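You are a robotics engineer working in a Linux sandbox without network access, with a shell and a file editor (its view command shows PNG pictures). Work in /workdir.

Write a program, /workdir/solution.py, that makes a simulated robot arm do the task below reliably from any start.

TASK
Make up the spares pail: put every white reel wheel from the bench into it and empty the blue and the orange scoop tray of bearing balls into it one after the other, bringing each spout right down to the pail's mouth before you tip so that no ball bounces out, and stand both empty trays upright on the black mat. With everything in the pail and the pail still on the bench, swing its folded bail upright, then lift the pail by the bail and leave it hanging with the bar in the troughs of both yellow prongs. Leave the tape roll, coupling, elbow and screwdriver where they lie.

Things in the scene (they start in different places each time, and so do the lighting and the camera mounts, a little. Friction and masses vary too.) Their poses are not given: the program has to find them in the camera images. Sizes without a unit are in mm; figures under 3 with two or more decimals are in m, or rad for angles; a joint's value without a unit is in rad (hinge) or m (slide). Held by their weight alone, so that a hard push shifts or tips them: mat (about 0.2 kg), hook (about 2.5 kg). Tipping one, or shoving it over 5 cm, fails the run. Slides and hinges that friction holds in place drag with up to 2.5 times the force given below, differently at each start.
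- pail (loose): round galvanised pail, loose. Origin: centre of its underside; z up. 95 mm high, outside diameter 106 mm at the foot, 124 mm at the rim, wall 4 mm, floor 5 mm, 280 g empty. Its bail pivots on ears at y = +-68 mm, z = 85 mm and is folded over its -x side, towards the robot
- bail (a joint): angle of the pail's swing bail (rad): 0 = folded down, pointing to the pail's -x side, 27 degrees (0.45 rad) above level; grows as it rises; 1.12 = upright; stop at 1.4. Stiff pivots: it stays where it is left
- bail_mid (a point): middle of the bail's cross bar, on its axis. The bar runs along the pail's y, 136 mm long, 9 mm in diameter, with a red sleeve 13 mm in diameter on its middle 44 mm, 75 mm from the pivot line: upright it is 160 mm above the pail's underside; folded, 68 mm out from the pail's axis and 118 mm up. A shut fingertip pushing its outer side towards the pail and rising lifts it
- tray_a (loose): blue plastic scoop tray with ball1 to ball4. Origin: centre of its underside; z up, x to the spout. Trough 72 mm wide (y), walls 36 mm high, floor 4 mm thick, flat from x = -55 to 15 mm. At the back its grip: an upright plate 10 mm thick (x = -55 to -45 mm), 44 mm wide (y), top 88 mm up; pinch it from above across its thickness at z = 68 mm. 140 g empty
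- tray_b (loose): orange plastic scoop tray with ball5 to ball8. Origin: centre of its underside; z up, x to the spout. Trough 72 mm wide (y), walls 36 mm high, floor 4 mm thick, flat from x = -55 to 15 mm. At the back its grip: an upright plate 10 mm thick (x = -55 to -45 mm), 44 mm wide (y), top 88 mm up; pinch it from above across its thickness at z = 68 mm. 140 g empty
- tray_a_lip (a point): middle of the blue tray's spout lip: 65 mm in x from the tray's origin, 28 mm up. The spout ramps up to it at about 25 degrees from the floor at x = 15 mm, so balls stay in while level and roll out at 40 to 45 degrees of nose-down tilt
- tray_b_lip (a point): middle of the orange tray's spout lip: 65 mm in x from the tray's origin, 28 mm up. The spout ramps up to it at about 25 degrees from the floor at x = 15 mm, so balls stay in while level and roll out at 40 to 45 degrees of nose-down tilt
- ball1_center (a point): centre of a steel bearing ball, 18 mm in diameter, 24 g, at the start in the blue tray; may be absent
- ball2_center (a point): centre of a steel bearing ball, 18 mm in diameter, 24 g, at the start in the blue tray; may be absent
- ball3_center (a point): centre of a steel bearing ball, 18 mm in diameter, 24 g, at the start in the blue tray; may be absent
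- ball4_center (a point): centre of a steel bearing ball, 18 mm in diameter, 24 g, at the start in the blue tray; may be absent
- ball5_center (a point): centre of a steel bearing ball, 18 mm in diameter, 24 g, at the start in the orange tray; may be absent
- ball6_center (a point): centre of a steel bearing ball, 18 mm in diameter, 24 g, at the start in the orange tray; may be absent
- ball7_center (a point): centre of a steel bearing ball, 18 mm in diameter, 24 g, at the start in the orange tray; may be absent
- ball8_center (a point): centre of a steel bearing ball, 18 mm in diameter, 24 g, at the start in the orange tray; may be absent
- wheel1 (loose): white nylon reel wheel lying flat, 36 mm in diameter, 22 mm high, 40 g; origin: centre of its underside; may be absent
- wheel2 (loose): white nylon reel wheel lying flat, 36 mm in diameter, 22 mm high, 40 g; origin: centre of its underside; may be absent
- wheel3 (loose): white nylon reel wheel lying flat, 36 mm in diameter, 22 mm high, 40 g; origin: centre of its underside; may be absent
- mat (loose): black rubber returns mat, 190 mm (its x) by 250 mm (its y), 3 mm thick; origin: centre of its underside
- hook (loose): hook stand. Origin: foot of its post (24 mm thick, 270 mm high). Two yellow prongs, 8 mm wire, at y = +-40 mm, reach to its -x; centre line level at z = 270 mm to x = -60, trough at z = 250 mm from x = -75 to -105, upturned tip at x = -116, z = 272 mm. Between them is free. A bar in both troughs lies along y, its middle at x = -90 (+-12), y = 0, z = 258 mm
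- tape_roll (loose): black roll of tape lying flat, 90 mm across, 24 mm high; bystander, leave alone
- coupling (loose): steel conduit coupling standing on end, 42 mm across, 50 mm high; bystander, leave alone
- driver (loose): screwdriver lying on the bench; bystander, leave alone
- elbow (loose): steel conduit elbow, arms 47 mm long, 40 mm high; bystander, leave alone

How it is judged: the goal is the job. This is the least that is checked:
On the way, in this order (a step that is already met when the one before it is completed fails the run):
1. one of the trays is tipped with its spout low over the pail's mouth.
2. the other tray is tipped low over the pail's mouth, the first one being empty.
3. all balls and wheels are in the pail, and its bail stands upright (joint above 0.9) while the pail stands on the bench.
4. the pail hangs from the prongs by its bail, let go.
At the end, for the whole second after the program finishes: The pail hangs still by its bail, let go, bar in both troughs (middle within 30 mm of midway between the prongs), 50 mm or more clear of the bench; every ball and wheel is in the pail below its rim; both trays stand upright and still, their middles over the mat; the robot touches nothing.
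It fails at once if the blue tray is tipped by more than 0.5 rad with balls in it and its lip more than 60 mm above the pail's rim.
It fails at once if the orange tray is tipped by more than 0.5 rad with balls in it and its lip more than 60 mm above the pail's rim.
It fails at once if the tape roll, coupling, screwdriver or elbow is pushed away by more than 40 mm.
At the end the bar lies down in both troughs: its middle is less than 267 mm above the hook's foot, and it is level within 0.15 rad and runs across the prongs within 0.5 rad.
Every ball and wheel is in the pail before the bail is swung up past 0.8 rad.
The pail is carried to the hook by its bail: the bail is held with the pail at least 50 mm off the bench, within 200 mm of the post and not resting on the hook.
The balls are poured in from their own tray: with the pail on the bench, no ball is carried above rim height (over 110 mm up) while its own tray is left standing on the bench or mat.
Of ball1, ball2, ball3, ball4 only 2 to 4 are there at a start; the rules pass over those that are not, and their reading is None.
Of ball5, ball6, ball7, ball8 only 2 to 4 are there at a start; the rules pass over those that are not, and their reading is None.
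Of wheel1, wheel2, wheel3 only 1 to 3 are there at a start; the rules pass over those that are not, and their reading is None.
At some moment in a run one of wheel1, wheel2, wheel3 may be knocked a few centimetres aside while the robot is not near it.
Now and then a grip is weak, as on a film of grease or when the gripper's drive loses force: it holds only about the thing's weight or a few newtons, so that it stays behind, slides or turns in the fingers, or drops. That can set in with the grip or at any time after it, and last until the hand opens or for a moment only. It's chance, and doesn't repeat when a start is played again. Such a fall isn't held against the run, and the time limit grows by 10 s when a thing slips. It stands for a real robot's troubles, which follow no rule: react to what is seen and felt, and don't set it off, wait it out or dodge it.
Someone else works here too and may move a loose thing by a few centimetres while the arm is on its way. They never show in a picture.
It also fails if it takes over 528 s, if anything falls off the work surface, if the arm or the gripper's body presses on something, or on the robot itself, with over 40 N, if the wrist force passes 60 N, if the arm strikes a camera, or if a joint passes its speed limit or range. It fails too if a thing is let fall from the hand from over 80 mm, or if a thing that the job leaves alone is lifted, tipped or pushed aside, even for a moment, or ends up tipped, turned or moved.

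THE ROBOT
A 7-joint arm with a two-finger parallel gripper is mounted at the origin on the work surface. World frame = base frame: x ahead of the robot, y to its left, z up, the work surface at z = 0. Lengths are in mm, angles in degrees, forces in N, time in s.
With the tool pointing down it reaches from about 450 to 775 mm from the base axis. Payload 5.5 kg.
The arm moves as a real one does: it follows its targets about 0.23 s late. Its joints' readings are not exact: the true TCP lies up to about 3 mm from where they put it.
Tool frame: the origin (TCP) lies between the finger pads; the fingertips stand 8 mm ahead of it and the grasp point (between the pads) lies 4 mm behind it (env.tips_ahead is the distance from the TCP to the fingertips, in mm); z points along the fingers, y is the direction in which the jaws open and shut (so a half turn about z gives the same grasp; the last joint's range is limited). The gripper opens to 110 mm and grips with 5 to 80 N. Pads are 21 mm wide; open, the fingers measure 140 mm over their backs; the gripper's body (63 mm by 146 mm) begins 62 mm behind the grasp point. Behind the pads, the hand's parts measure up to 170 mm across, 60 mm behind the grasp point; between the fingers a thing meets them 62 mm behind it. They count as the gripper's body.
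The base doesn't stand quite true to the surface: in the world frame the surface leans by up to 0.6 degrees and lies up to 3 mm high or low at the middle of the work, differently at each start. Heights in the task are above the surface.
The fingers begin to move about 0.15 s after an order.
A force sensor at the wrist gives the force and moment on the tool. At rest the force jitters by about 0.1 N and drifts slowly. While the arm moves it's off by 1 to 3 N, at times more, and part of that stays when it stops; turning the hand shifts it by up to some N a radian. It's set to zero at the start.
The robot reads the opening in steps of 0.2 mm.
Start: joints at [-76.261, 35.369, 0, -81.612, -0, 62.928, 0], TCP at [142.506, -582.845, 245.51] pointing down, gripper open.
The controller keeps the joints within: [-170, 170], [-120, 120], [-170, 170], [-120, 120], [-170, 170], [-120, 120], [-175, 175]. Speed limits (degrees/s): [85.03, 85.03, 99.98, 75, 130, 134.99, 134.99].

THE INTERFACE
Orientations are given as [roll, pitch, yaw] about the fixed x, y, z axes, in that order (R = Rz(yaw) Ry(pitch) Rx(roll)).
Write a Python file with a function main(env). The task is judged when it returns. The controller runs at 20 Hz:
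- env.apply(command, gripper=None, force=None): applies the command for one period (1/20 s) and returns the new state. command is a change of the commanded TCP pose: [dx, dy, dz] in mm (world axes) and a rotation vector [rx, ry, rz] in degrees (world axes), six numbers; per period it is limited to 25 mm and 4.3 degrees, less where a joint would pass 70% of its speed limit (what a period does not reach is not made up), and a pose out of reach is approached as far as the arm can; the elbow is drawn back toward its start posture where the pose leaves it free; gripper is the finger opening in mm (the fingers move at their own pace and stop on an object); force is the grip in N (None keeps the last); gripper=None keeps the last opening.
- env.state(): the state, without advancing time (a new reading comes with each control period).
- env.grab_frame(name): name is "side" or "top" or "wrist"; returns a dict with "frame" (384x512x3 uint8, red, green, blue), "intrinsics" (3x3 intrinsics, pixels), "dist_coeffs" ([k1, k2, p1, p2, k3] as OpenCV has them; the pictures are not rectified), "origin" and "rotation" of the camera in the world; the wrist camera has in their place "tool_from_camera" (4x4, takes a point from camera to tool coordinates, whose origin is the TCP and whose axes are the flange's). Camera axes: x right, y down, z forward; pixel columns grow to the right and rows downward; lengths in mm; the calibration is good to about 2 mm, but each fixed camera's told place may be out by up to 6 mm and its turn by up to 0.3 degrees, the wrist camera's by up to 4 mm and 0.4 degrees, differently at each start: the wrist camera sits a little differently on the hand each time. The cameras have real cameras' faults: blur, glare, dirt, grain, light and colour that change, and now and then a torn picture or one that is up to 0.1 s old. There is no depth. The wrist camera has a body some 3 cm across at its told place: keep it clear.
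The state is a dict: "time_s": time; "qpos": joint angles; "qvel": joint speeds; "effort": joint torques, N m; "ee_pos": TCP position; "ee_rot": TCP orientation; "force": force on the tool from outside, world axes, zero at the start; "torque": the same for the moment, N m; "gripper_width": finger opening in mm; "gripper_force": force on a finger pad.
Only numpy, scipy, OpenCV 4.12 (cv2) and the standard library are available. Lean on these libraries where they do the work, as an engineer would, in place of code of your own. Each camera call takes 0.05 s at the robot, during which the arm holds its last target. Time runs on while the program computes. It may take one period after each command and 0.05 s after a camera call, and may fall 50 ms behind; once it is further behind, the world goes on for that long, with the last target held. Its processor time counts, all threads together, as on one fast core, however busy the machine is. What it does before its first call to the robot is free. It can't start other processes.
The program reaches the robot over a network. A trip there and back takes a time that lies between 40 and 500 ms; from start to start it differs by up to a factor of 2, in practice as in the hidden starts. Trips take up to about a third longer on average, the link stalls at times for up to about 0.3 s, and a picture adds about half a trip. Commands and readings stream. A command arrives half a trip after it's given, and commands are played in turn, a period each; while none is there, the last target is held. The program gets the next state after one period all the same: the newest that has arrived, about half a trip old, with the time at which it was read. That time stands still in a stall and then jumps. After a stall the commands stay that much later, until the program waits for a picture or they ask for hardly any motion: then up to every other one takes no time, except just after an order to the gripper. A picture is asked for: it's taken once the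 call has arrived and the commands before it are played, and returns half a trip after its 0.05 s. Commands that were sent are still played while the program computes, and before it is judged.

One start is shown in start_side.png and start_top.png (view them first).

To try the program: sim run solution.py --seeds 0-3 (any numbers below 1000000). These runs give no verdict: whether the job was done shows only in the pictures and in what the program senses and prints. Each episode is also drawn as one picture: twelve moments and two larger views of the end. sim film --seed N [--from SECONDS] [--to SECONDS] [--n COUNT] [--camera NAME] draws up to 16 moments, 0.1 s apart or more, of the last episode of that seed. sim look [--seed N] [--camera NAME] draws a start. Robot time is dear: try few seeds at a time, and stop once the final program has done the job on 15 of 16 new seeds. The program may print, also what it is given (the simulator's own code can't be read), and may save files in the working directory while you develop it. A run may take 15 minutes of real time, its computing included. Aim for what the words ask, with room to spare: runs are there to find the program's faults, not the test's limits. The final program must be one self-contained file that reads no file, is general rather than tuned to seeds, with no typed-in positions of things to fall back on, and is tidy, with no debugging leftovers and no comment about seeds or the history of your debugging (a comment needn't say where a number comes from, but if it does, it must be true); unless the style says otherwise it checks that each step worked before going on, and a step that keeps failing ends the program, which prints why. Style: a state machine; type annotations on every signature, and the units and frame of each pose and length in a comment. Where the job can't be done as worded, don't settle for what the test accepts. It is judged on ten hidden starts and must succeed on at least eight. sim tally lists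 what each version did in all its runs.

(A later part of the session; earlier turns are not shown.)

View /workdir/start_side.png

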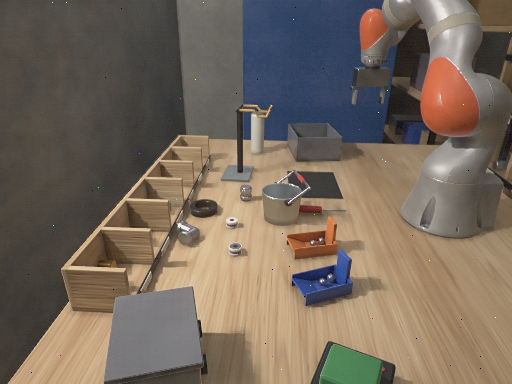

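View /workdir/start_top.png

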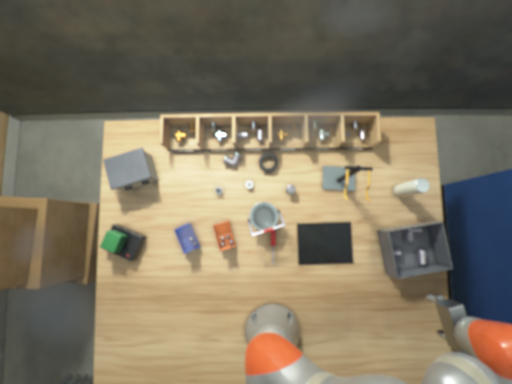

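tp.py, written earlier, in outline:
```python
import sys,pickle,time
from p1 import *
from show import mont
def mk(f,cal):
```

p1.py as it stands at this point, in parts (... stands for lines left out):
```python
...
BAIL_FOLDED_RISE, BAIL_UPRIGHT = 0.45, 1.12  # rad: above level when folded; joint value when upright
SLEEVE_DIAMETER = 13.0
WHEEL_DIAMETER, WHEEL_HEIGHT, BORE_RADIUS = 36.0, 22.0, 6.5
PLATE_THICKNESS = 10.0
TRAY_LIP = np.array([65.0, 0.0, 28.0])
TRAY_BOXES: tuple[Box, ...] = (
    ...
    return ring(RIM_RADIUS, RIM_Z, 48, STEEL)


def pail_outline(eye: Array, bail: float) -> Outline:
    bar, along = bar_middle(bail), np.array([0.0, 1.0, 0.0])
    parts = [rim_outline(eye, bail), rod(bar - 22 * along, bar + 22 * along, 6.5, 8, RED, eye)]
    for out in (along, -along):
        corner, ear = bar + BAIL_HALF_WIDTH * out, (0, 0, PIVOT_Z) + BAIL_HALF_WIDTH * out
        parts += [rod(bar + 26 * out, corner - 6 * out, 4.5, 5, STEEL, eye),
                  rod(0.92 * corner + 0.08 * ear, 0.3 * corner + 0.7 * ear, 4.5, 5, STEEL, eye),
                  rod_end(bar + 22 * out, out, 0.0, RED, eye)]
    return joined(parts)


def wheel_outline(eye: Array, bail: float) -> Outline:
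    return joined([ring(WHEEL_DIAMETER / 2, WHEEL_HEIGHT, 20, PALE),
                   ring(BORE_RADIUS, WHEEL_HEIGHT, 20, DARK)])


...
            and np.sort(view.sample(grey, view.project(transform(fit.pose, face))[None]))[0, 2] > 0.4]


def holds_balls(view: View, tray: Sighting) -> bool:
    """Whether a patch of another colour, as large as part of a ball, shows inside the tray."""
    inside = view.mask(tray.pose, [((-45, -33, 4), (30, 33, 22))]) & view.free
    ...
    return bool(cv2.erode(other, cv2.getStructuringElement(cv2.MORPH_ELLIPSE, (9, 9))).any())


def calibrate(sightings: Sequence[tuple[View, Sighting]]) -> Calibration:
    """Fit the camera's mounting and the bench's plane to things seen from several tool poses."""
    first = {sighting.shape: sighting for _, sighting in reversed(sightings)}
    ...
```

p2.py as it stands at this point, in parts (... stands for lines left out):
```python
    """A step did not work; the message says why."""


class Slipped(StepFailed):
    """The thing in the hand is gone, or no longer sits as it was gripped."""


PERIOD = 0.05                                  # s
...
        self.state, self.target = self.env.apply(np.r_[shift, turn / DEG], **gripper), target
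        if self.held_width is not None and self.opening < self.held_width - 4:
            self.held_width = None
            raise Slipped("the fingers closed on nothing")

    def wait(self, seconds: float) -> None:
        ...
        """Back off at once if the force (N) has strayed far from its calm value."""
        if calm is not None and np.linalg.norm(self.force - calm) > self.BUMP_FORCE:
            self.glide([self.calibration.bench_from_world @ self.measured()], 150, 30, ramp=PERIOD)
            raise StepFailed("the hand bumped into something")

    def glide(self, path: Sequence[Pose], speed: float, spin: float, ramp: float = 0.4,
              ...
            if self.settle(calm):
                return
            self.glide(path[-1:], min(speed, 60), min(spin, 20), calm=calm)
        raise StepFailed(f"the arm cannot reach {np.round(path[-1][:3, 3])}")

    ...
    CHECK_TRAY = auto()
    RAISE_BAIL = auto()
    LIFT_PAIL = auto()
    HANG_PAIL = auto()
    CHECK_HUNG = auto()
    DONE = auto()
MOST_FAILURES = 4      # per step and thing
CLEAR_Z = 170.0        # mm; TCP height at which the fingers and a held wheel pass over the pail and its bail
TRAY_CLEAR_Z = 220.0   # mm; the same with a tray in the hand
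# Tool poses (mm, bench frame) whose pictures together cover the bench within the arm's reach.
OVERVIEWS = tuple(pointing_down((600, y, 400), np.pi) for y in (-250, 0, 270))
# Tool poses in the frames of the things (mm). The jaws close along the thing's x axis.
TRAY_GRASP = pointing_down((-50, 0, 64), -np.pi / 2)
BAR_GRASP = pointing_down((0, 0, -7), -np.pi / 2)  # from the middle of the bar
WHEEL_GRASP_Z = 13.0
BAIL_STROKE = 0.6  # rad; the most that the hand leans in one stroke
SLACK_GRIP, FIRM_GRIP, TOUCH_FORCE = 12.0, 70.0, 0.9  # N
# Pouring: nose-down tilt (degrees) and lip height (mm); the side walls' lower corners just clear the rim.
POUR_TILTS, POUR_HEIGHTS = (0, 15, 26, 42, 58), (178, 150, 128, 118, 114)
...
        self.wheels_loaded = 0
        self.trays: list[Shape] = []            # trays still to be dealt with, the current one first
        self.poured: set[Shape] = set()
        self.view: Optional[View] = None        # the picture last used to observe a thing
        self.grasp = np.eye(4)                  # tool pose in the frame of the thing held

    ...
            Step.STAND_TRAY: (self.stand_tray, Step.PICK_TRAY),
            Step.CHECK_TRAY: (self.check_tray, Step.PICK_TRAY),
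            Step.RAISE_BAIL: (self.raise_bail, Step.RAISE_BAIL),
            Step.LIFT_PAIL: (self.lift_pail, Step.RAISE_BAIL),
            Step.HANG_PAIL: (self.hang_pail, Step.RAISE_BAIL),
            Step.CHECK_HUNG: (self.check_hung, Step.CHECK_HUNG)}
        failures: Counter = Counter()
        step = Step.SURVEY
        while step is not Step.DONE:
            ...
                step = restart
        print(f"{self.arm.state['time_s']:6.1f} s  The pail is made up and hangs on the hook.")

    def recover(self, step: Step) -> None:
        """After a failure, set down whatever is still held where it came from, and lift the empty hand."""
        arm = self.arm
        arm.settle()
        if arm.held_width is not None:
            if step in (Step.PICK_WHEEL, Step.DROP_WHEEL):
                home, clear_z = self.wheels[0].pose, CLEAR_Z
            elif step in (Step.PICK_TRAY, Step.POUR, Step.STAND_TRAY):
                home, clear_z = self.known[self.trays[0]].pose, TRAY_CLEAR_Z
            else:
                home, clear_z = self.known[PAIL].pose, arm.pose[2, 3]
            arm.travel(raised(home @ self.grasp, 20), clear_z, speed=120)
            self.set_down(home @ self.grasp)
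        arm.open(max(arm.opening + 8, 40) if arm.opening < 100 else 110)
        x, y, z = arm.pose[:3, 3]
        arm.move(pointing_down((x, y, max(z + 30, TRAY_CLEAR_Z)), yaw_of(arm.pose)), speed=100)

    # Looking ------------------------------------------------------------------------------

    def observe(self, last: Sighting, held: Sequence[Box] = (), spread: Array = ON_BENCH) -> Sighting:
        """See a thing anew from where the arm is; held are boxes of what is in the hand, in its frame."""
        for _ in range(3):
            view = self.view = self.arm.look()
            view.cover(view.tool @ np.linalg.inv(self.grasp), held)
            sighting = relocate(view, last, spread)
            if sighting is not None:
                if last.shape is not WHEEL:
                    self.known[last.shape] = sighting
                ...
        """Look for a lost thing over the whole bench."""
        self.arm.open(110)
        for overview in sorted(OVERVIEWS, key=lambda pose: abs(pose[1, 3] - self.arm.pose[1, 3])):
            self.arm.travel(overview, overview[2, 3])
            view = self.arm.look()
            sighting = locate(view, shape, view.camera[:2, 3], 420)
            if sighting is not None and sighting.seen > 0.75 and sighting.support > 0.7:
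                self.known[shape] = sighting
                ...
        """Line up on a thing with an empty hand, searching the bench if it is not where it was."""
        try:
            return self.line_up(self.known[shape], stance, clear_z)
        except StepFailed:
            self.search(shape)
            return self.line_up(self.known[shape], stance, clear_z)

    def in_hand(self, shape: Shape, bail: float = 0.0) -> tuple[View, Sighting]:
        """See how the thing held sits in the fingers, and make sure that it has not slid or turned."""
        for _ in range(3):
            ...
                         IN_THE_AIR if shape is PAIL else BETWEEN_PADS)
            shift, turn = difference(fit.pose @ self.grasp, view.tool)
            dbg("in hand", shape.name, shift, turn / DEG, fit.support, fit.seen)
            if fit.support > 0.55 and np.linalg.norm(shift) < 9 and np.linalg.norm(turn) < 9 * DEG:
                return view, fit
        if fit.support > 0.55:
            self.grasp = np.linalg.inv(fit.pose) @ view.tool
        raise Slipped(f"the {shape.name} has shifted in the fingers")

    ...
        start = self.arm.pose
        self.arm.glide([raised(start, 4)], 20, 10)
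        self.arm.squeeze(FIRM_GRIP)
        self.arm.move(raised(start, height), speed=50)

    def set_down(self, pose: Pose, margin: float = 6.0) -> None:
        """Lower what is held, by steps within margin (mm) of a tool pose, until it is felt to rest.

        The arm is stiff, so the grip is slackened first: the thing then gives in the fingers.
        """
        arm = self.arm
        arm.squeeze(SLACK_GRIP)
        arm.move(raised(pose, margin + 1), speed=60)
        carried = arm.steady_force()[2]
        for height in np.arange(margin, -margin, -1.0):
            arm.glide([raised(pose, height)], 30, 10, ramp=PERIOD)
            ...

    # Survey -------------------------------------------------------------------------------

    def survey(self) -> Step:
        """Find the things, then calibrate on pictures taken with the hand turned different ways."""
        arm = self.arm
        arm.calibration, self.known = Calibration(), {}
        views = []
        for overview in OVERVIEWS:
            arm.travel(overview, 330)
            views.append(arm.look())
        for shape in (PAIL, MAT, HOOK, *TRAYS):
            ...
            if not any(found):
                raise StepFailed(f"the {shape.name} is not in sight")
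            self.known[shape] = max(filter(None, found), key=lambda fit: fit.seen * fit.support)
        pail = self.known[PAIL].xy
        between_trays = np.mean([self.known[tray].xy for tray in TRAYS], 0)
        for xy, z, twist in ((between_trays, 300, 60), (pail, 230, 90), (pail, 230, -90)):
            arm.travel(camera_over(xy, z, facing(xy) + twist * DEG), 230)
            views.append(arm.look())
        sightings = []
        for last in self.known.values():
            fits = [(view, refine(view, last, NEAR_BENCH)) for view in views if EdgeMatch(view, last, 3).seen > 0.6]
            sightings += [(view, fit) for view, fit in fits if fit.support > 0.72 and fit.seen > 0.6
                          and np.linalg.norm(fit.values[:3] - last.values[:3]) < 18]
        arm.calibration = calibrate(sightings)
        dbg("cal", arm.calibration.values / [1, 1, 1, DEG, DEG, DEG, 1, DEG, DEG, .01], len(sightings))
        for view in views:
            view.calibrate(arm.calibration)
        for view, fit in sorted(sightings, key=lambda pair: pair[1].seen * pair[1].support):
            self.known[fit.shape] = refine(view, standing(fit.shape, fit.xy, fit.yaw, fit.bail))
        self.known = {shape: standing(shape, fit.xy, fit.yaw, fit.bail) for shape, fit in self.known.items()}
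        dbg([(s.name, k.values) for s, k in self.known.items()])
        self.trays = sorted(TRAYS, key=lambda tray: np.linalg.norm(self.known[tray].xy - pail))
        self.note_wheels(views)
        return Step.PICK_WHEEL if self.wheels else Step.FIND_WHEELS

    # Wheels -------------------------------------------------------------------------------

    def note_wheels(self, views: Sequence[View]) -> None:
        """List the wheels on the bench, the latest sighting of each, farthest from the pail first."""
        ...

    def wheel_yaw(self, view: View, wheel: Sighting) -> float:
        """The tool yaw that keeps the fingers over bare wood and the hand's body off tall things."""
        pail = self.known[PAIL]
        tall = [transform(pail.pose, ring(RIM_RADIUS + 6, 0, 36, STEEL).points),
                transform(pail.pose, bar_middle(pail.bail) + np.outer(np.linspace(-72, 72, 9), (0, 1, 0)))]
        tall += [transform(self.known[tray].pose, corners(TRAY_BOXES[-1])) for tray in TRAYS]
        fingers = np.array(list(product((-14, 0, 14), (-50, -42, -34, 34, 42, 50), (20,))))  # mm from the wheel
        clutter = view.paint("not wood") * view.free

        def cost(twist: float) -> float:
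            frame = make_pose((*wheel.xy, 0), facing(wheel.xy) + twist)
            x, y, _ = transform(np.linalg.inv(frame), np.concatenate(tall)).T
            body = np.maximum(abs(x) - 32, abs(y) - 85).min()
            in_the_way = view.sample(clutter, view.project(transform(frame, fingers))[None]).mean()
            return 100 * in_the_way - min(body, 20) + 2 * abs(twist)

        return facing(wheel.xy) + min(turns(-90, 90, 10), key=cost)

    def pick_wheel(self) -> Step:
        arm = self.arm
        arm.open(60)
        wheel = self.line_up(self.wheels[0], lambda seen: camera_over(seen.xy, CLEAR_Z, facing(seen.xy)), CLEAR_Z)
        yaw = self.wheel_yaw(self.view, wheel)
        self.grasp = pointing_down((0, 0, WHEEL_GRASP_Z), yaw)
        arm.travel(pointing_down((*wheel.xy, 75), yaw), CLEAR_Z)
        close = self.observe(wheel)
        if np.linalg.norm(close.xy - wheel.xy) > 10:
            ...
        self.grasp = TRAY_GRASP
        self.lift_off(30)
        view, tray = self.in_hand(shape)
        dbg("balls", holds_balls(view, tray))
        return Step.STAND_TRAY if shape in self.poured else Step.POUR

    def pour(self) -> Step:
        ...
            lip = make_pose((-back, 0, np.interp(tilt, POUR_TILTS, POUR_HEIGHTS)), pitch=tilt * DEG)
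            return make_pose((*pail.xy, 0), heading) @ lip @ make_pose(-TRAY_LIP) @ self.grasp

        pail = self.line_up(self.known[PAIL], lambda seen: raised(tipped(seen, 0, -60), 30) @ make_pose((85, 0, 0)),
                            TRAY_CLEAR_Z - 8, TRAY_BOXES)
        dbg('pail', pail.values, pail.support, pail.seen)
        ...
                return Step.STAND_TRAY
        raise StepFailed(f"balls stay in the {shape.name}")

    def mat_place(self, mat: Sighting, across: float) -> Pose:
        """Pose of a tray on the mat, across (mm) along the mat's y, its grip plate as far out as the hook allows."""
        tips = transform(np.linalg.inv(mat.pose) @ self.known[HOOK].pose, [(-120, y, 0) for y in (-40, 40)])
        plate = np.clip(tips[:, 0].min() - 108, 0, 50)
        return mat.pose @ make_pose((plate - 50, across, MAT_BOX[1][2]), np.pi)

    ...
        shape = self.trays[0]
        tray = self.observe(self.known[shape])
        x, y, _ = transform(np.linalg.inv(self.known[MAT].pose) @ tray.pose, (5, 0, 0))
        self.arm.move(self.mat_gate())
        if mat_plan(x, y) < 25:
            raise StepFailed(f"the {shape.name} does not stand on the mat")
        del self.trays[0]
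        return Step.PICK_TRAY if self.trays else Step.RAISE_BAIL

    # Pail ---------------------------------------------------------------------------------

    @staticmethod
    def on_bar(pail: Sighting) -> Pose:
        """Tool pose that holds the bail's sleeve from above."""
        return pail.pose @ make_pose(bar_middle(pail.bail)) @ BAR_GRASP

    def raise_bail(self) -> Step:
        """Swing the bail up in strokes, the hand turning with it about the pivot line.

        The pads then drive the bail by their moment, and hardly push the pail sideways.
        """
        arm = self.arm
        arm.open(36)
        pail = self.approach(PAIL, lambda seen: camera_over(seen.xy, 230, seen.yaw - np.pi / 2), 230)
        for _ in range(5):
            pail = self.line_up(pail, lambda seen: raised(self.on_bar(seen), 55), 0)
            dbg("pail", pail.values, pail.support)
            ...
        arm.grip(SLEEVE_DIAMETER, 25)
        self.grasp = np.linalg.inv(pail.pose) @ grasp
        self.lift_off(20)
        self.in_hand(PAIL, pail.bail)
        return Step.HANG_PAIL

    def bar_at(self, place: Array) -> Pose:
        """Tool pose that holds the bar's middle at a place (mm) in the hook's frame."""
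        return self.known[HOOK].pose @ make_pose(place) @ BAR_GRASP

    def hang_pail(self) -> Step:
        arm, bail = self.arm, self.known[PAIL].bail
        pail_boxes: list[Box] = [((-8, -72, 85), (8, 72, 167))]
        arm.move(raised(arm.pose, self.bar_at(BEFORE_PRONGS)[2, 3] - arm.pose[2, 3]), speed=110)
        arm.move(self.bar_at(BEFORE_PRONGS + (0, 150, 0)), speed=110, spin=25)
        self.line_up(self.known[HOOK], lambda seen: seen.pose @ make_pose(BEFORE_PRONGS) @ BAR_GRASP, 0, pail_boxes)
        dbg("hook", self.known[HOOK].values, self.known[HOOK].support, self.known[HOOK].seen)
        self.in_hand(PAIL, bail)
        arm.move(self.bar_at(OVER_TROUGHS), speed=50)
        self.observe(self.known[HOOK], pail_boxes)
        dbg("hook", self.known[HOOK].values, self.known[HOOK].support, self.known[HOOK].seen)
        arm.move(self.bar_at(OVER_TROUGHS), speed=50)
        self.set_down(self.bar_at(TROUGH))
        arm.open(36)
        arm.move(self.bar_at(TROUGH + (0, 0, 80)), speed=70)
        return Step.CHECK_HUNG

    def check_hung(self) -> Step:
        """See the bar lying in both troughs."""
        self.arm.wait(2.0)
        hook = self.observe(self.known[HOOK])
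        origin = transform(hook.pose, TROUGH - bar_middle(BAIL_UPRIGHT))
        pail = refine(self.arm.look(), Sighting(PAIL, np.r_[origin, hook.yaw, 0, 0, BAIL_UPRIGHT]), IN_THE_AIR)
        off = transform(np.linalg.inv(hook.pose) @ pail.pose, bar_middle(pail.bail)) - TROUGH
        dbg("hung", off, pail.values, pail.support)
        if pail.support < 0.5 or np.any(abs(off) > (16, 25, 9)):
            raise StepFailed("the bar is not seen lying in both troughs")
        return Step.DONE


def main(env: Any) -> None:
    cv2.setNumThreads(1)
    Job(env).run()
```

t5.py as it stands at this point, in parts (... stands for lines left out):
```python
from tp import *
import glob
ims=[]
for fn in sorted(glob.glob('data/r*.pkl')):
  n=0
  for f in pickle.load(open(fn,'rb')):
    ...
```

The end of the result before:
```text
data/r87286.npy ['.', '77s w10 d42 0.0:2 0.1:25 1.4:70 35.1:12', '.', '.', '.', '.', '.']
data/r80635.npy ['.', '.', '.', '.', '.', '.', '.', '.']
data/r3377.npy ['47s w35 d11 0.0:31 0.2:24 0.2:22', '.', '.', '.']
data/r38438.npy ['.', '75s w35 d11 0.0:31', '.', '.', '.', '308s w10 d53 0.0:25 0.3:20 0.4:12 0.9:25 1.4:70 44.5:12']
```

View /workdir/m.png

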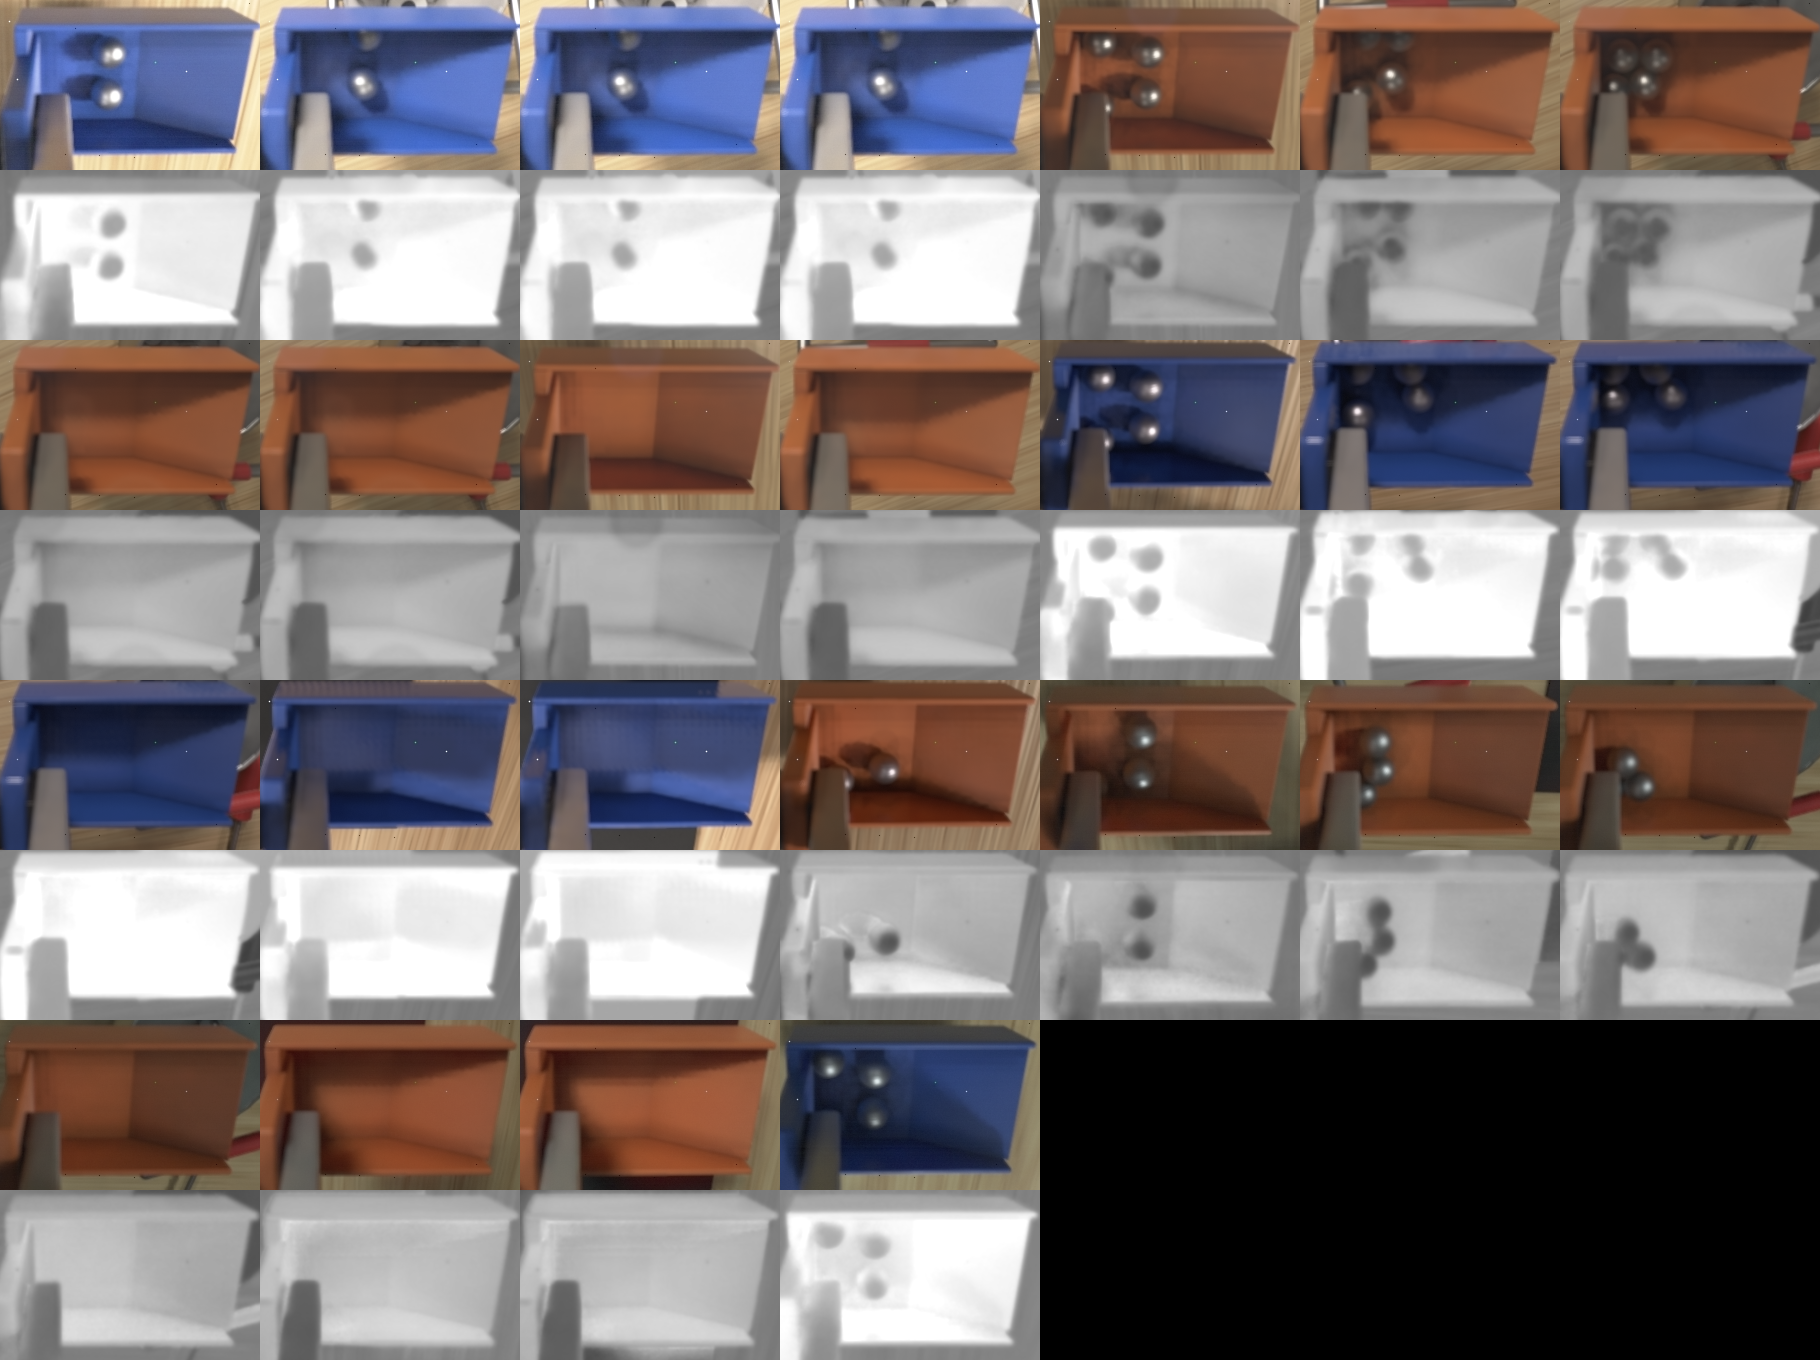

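```bash
cd /workdir; python3 - <<'E'
s=open('p1.py').read()
a=s.index("def holds_balls"); b=s.index("def calibrate(sightings")
s=s[:a]+'''def ball_contrast(view: View, tray: Sighting) -> float:
    """Depth of the deepest ball-sized dip in the colour of a tray's trough."""
    across = view.project(transform(tray.pose, [(0, -BALL_DIAMETER / 2, 13), (0, BALL_DIAMETER / 2, 13)]))
    ball = np.linalg.norm(across[1] - across[0])  # pixels
    colour = (view.ratios[1] - view.ratios[0]) * (1 if tray.shape.paint == "orange" else -1)
    trough = (view.mask(tray.pose, [((-41, -26, 12), (25, 26, 14))]) & view.free) > 0
    colour = cv2.GaussianBlur(np.where(view.free, colour, np.median(colour[trough])), (0, 0), ball / 12)
    window = cv2.getStructuringElement(cv2.MORPH_ELLIPSE, (int(0.7 * ball) * 2 + 1,) * 2)
    return float(cv2.morphologyEx(colour, cv2.MORPH_BLACKHAT, window)[trough].max())


'''+s[b:]
s=s.replace("PLATE_THICKNESS = 10.0","PLATE_THICKNESS, BALL_DIAMETER = 10.0, 18.0")
a=s.index("def pail_outline"); b=s.index("def wheel_outline")
s=s[:a]+'''def pail_outline(eye: Array, bail: float) -> Outline:
    bar, along = bar_middle(bail), np.array([0.0, 1.0, 0.0])
    parts, wires = [rim_outline(eye, bail), rod(bar - 22 * along, bar + 22 * along, 6.5, 8, RED, eye)], []
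    for out in (along, -along):
        corner, ear = bar + BAIL_HALF_WIDTH * out, (0, 0, PIVOT_Z) + BAIL_HALF_WIDTH * out
        parts.append(rod_end(bar + 22 * out, out, 0.0, RED, eye))
        wires += [rod(bar + 26 * out, corner - 6 * out, 4.5, 5, STEEL, eye),
                  rod(0.92 * corner + 0.08 * ear, 0.3 * corner + 0.7 * ear, 4.5, 5, STEEL, eye)]
    wire = joined(wires)  # steel has no edge against the steel of the pail's mouth
    behind = eye + (wire.points - eye) * (RIM_Z - eye[2]) / (wire.points[:, 2:] - eye[2])
    return joined(parts + [replace(wire, shown=np.linalg.norm(behind[:, :2], axis=1) > RIM_RADIUS + 1)])


'''+s[b:]
a=s.index("def calibrate(sightings")
s=s[:a]+'''def calibrate(tracks: Sequence[Sequence[tuple[View, Sighting]]]) -> Calibration:
    """Fit the camera's mounting and the bench's plane. Each track is one unmoved thing in several views."""
    views = {view for track in tracks for view, _ in track}
    matches = [[EdgeMatch(view, sighting, 3) for view, sighting in track] for track in tracks]
    count = len(Calibration.SPREAD)

    def misses(steps: Array) -> Array:
        calibration = Calibration(steps[:count] * Calibration.SPREAD)
        for view in views:
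            view.calibrate(calibration)
        pixels = []
        for track, its_matches, step in zip(tracks, matches, steps[count:].reshape(-1, 4)):
            first = track[0][1]
            placed = standing(first.shape, first.xy + step[:2], first.yaw + step[2] * DEG, first.bail + step[3] * DEG)
            pixels += [match.misses(placed) for match in its_matches]
        return np.r_[0.4 * np.concatenate(pixels), steps[:count], 0.01 * steps[count:]]

    fit = least_squares(misses, np.zeros(count + 4 * len(tracks)), loss="soft_l1", max_nfev=10)
    return Calibration(fit.x[:count] * Calibration.SPREAD)
'''
open('p1.py','w').write(s)

s=open('p2.py').read()
s=s.replace('''class Slipped(StepFailed):
    """The thing in the hand is gone, or no longer sits as it was gripped."""
''','''class Bumped(StepFailed):
    """The hand met something on its way."""
''').replace("raise Slipped(","raise StepFailed(").replace('raise StepFailed("the hand bumped','raise Bumped("the hand bumped')
s=s.replace('''            raise StepFailed("the fingers closed on nothing")
''','''            raise StepFailed("the thing held has slipped out of the fingers")
        if self.held_width is not None and self.opening > self.held_width + 3:
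            self.held_width = self.opening
            raise StepFailed("the thing held has prised the fingers open")
''')
s=s.replace("SLACK_GRIP, FIRM_GRIP, TOUCH_FORCE = 12.0","SLACK_GRIP, FIRM_GRIP, TOUCH_FORCE = 9.0")
s=s.replace("BAIL_STROKE = 0.6","BALL_CONTRAST = 0.2  # a dip this deep in a tray's colour is taken for a ball\nBAIL_STROKE = 0.6")
s=s.replace("    HANG_PAIL = auto()","    CARRY_PAIL = auto()\n    HANG_PAIL = auto()")
s=s.replace("""            Step.LIFT_PAIL: (self.lift_pail, Step.RAISE_BAIL),
            Step.HANG_PAIL: (self.hang_pail, Step.RAISE_BAIL),
""","""            Step.LIFT_PAIL: (self.lift_pail, Step.RAISE_BAIL),
            Step.CARRY_PAIL: (self.carry_pail, Step.RAISE_BAIL),
            Step.HANG_PAIL: (self.hang_pail, Step.CHECK_HUNG),
""").replace("(self.check_hung, Step.CHECK_HUNG)","(self.check_hung, Step.RAISE_BAIL)")
a=s.index("    def recover"); b=s.index("    # Looking --")
s=s[:a]+'''    def recover(self, step: Step) -> None:
        """After a failure, set down whatever is still held where it came from, and lift the empty hand."""
        arm = self.arm
        arm.settle()
        if step in (Step.PICK_TRAY, Step.POUR, Step.STAND_TRAY, Step.CHECK_TRAY):
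            home, clear_z = self.known[self.trays[0]], TRAY_CLEAR_Z
        elif step in (Step.LIFT_PAIL, Step.CARRY_PAIL, Step.HANG_PAIL, Step.CHECK_HUNG):
            home, clear_z = self.known[PAIL], HOOK_CLEAR_Z
        else:
            home, clear_z = (self.wheels[0] if step in (Step.PICK_WHEEL, Step.DROP_WHEEL) else None), CLEAR_Z
        try:
            if arm.held_width is not None and home is not None:
                if step is Step.HANG_PAIL:
                    self.seat_bar()
                else:
                    far = np.linalg.norm((home.pose @ self.grasp - arm.pose)[:2, 3]) > 20
                    crossing = arm.pose[2, 3] if home.shape is PAIL or not far else clear_z
                    arm.travel(raised(home.pose @ self.grasp, 15), crossing, speed=140)
                    self.set_down(home.pose @ self.grasp)
        finally:
            arm.open(max(arm.opening, 44))
            x, y, z = arm.pose[:3, 3]
            arm.move(arm.pose @ make_pose((0, 0, -30)), pointing_down((x, y, max(z + 30, clear_z)), yaw_of(arm.pose)),
                     speed=110)

'''+s[b:]
s=s.replace("# Tool poses (mm, bench frame) whose","HOOK_CLEAR_Z = 330.0   # mm; TCP height at which the fingers pass over the hook\n# Tool poses (mm, bench frame) whose")
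s=s.replace("""            self.arm.travel(overview, overview[2, 3])
            view = self.arm.look()
            sighting = locate""","""            self.arm.travel(overview, HOOK_CLEAR_Z)
            view = self.arm.look()
            sighting = locate""")
s=s.replace('''        except StepFailed:
            self.search(shape)
            return self.line_up(self.known[shape], stance, clear_z)''','''        except StepFailed:
            opening = self.arm.opening
            self.search(shape)
            self.arm.open(opening)
            return self.line_up(self.known[shape], stance, HOOK_CLEAR_Z)''')
s=s.replace("if fit.support > 0.55 and np.linalg.norm(shift) < 9","if fit.support > 0.45 and np.linalg.norm(shift) < 8").replace("        if fit.support > 0.55:\n            self.grasp","        if fit.support > 0.45:\n            self.grasp")
s=s.replace("""        self.arm.move(raised(start, height), speed=50)
""","""        self.arm.move(raised(start, height), speed=50)
        if self.arm.state["gripper_force"] < FIRM_GRIP / 2:
            raise StepFailed("the grip has too little force")
""")
s=s.replace("""        arm.move(raised(pose, margin + 1), speed=60)
        carried""","""        try:
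            arm.move(raised(pose, margin + 1), speed=50)
        except Bumped:  # it hung lower than thought, and rests already
            return
        carried""")
a=s.index("        sightings = []\n"); b=s.index("        dbg([(s.name")
s=s[:a]+'''        tracks = [track for last in self.known.values() for track in self.tracks(views, last)]
        arm.calibration = calibrate(tracks)
        dbg("cal", arm.calibration.values / [1, 1, 1, DEG, DEG, DEG, 1, DEG, DEG, .01], [(t[0][1].shape.name[:4], len(t)) for t in tracks])
        for view in views:
            view.calibrate(arm.calibration)
        for track in tracks:
            view, fit = max(track, key=lambda pair: pair[1].seen * pair[1].support)
            self.known[fit.shape] = refine(view, standing(fit.shape, fit.xy, fit.yaw, fit.bail))
        self.known = {shape: standing(shape, fit.xy, fit.yaw, fit.bail) for shape, fit in self.known.items()}
'''+s[b:]
s=s.replace('''    def survey(self)''','''    @staticmethod
    def tracks(views: Sequence[View], last: Sighting) -> list[list[tuple[View, Sighting]]]:
        """A thing's clear sightings in the views, in order, split wherever it has been moved in between."""
        tracks: list[list[tuple[View, Sighting]]] = []
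        for view in views:
            fit = relocate(view, last, NEAR_BENCH) if EdgeMatch(view, last, 3).seen > 0.6 else None
            if fit is None or fit.support < 0.72 or fit.seen < 0.6 or abs(fit.values[2]) > 16:
                continue
            if not tracks or np.linalg.norm(fit.xy - tracks[-1][-1][1].xy) > 13:
                tracks.append([])
            tracks[-1].append((view, fit))
        return tracks

    def survey(self)''')
s=s.replace("arm.travel(overview, 330)","arm.travel(overview, HOOK_CLEAR_Z)")
s=s.replace("""        dbg("balls", holds_balls(view, tray))
""","""        dbg("balls", ball_contrast(view, tray))
""")
a=s.index("        pail = self.line_up(self.known[PAIL], lambda seen: raised(tipped"); b=s.index("    def mat_place")
s=s[:a]+'''        pail = self.known[PAIL]
        arm.travel(tipped(pail, 0), TRAY_CLEAR_Z - 8)
        view, tray = self.in_hand(shape)
        view.cover(tray.pose, TRAY_BOXES)
        rim = refine(view, replace(pail, shape=RIM), reaches=(8, 5, 3))
        dbg("rim", rim.xy - pail.xy, rim.support, rim.seen)
        if rim.support < 0.7 or rim.seen < 0.25 or np.linalg.norm(rim.xy - pail.xy) > 4:
            pail = self.line_up(pail, lambda seen: raised(tipped(seen, 0, -60), 30) @ make_pose((85, 0, 0)),
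                                TRAY_CLEAR_Z - 8, TRAY_BOXES)
            arm.move(tipped(pail, 0))
        for steepest in (POUR_TILTS[-1], POUR_TILTS[-1] + 6):
            arm.glide([tipped(pail, tilt) for tilt in np.linspace(0, 22, 7)], 90, 20, calm=arm.force)
            arm.move(*(tipped(pail, tilt) for tilt in np.linspace(24, steepest, 12)), speed=40, spin=9)
            arm.wait(0.7)
            arm.move(*(tipped(pail, tilt) for tilt in np.linspace(steepest, 0, 16)), speed=110, spin=30)
            self.poured.add(shape)
            contrast = ball_contrast(*self.in_hand(shape))
            dbg("left", contrast)
            self.seen_empty = contrast < BALL_CONTRAST
            if self.seen_empty:
                break
        return Step.STAND_TRAY

'''+s[b:]
s=s.replace("        self.view: Optional","        self.seen_empty = False                 # the current tray looked empty after its pour\n        self.view: Optional")
s=s.replace("tips[:, 0].min() - 108, 0, 50","tips[:, 0].min() - 93, 0, 55")
s=s.replace("""        self.arm.move(self.mat_gate())
        if mat_plan""","""        contrast = ball_contrast(self.view, tray)
        dbg("on mat", x, y, tray.support, contrast)
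        if not self.seen_empty and contrast > BALL_CONTRAST:
            self.poured.discard(shape)
            raise StepFailed(f"balls are left in the {shape.name}")
        if mat_plan""").replace("        del self.trays[0]\n","        self.arm.move(self.mat_gate())\n        del self.trays[0]\n")
s=s.replace("seen.yaw - np.pi / 2), 230)","seen.yaw - np.pi / 2),\n                             max(230, arm.pose[2, 3]))")
a=s.index("        self.in_hand(PAIL, pail.bail)\n"); b=s.index("def main(")
s=s[:a]+'''        self.in_hand(PAIL, pail.bail)
        return Step.HANG_PAIL if pail.values[2] > 50 else Step.CARRY_PAIL

    @staticmethod
    def bar_at(hook: Sighting, place: Array) -> Pose:
        """Tool pose that holds the bar's middle at a place (mm) in the hook's frame."""
        return hook.pose @ make_pose(place) @ BAR_GRASP

    def carry_pail(self) -> Step:
        """Bring the pail in front of the prongs, coming from the side so as to pass clear of them."""
        arm, hook = self.arm, self.known[HOOK]
        before = self.bar_at(hook, BEFORE_PRONGS)
        arm.glide([raised(arm.pose, before[2, 3] - arm.pose[2, 3])], 120, 25, calm=arm.force)
        arm.move(self.bar_at(hook, BEFORE_PRONGS + (0, 150, 0)), before, speed=120, spin=25)
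        bail_box: Box = ((-8, -72, PIVOT_Z), (8, 72, 167))
        hook = self.line_up(hook, lambda seen: self.bar_at(seen, BEFORE_PRONGS), 0, [bail_box])
        dbg("hook", hook.values, hook.support, hook.seen)
        self.in_hand(PAIL, self.known[PAIL].bail)
        return Step.HANG_PAIL

    def seat_bar(self) -> None:
        """Pass the bar over the prongs' tips and lower it into the troughs."""
        arm, hook = self.arm, self.known[HOOK]
        over = self.bar_at(hook, OVER_TROUGHS)
        arm.move(raised(arm.pose, over[2, 3] - arm.pose[2, 3]), over, speed=60)
        arm.move(self.bar_at(hook, TROUGH + (0, 0, 16)), speed=50)
        self.set_down(self.bar_at(hook, TROUGH))

    def hang_pail(self) -> Step:
        self.seat_bar()
        self.arm.open(36)
        self.arm.move(raised(self.arm.pose, HOOK_CLEAR_Z - self.arm.pose[2, 3]), speed=70)
        return Step.CHECK_HUNG

    def check_hung(self) -> Step:
        """See the bar lying in both troughs; if it lies elsewhere on the prongs, take it up again."""
        arm, hook = self.arm, self.known[HOOK]
        arm.travel(self.bar_at(hook, TROUGH + (0, 0, 80)), HOOK_CLEAR_Z - 5)
        arm.wait(2.0)  # for any swinging to die down
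        hook = self.observe(hook)
        origin = transform(hook.pose, TROUGH - bar_middle(BAIL_UPRIGHT))
        guesses = [Sighting(PAIL, np.r_[origin + hook.pose[:3, :3] @ (x, y, 0), hook.yaw, 0, 0, self.known[PAIL].bail])
                   for x, y in ((0, 0), (-12, 0), (12, 0), (30, 0), (0, -15), (0, 15))]
        pail = best_fit(self.view, [refine(self.view, guess, IN_THE_AIR) for guess in guesses])
        if pail is None:
            raise StepFailed("the pail is not on the hook")
        bar = transform(pail.pose, bar_middle(pail.bail))
        off = transform(np.linalg.inv(hook.pose), bar) - TROUGH
        dbg("hung", off, pail.values, pail.support)
        if np.all(abs(off) < (16, 25, 8)):
            return Step.DONE
        self.reseats += 1
        if self.reseats >= MOST_FAILURES:
            raise StepFailed("the bar will not lie in the troughs")
        level = standing(PAIL, (0, 0), pail.yaw, pail.bail)
        level.values[:3] = bar - transform(level.pose, bar_middle(pail.bail))
        self.known[PAIL] = level
        return Step.LIFT_PAIL


'''+s[b:]
s=s.replace("        self.view: Optional","        self.reseats = 0                        # times the bar was found lying outside the troughs\n        self.view: Optional")
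open('p2.py','w').write(s)
E
cat > t5.py <<'E'
from tp import *
import glob
for fn in sorted(glob.glob('data/r*.pkl')):
  out=[]
  for f in pickle.load(open(fn,'rb')):
    if 9<f['state']['gripper_width']<10.6:
      v=mk(f,Calibration(f['cal'])); e=v.tool@np.linalg.inv(pointing_down((-50,0,64),-np.pi/2))
      sh=max(TRAYS,key=lambda s:v.paint(s.paint)[200:290,280:400].mean())
      g=Sighting(sh,np.r_[e[:3,3],Rotation.from_matrix(e[:3,:3]).as_euler('xyz')[::-1],0]); g=refine(v,g,BETWEEN_PADS)
      out.append(f"{sh.name[0]}{f['state']['time_s']:.0f}:{ball_contrast(v,g):.2f}")
  print(fn,*out)
E
python3 t5.py
```

```text
data/r3377.pkl b133:0.73 b138:0.59 b139:0.59 b140:0.58
data/r38438.pkl o111:0.65 o117:0.44 o120:0.32 o133:0.30 o147:0.30 o178:0.18 o183:0.22 o186:0.30 o199:0.30 o213:0.30 o244:0.18 o250:0.21 o253:0.29 o266:0.29 o280:0.29 o311:0.18 o317:0.22 o320:0.30 o332:0.30 o346:0.30
data/r80635.pkl b109:0.76 b114:0.66 b117:0.66 b130:0.17 b137:0.10 b140:0.09 o181:0.88 o186:0.59 o189:0.61 o201:0.15 o208:0.11 o211:0.08
data/r87286.pkl o80:0.66 o85:0.80 o88:0.84 o101:0.07 o108:0.09 o111:0.09 b140:0.54 b145:0.50 b148:0.54 b161:0.06 b168:0.17 b171:0.16
```

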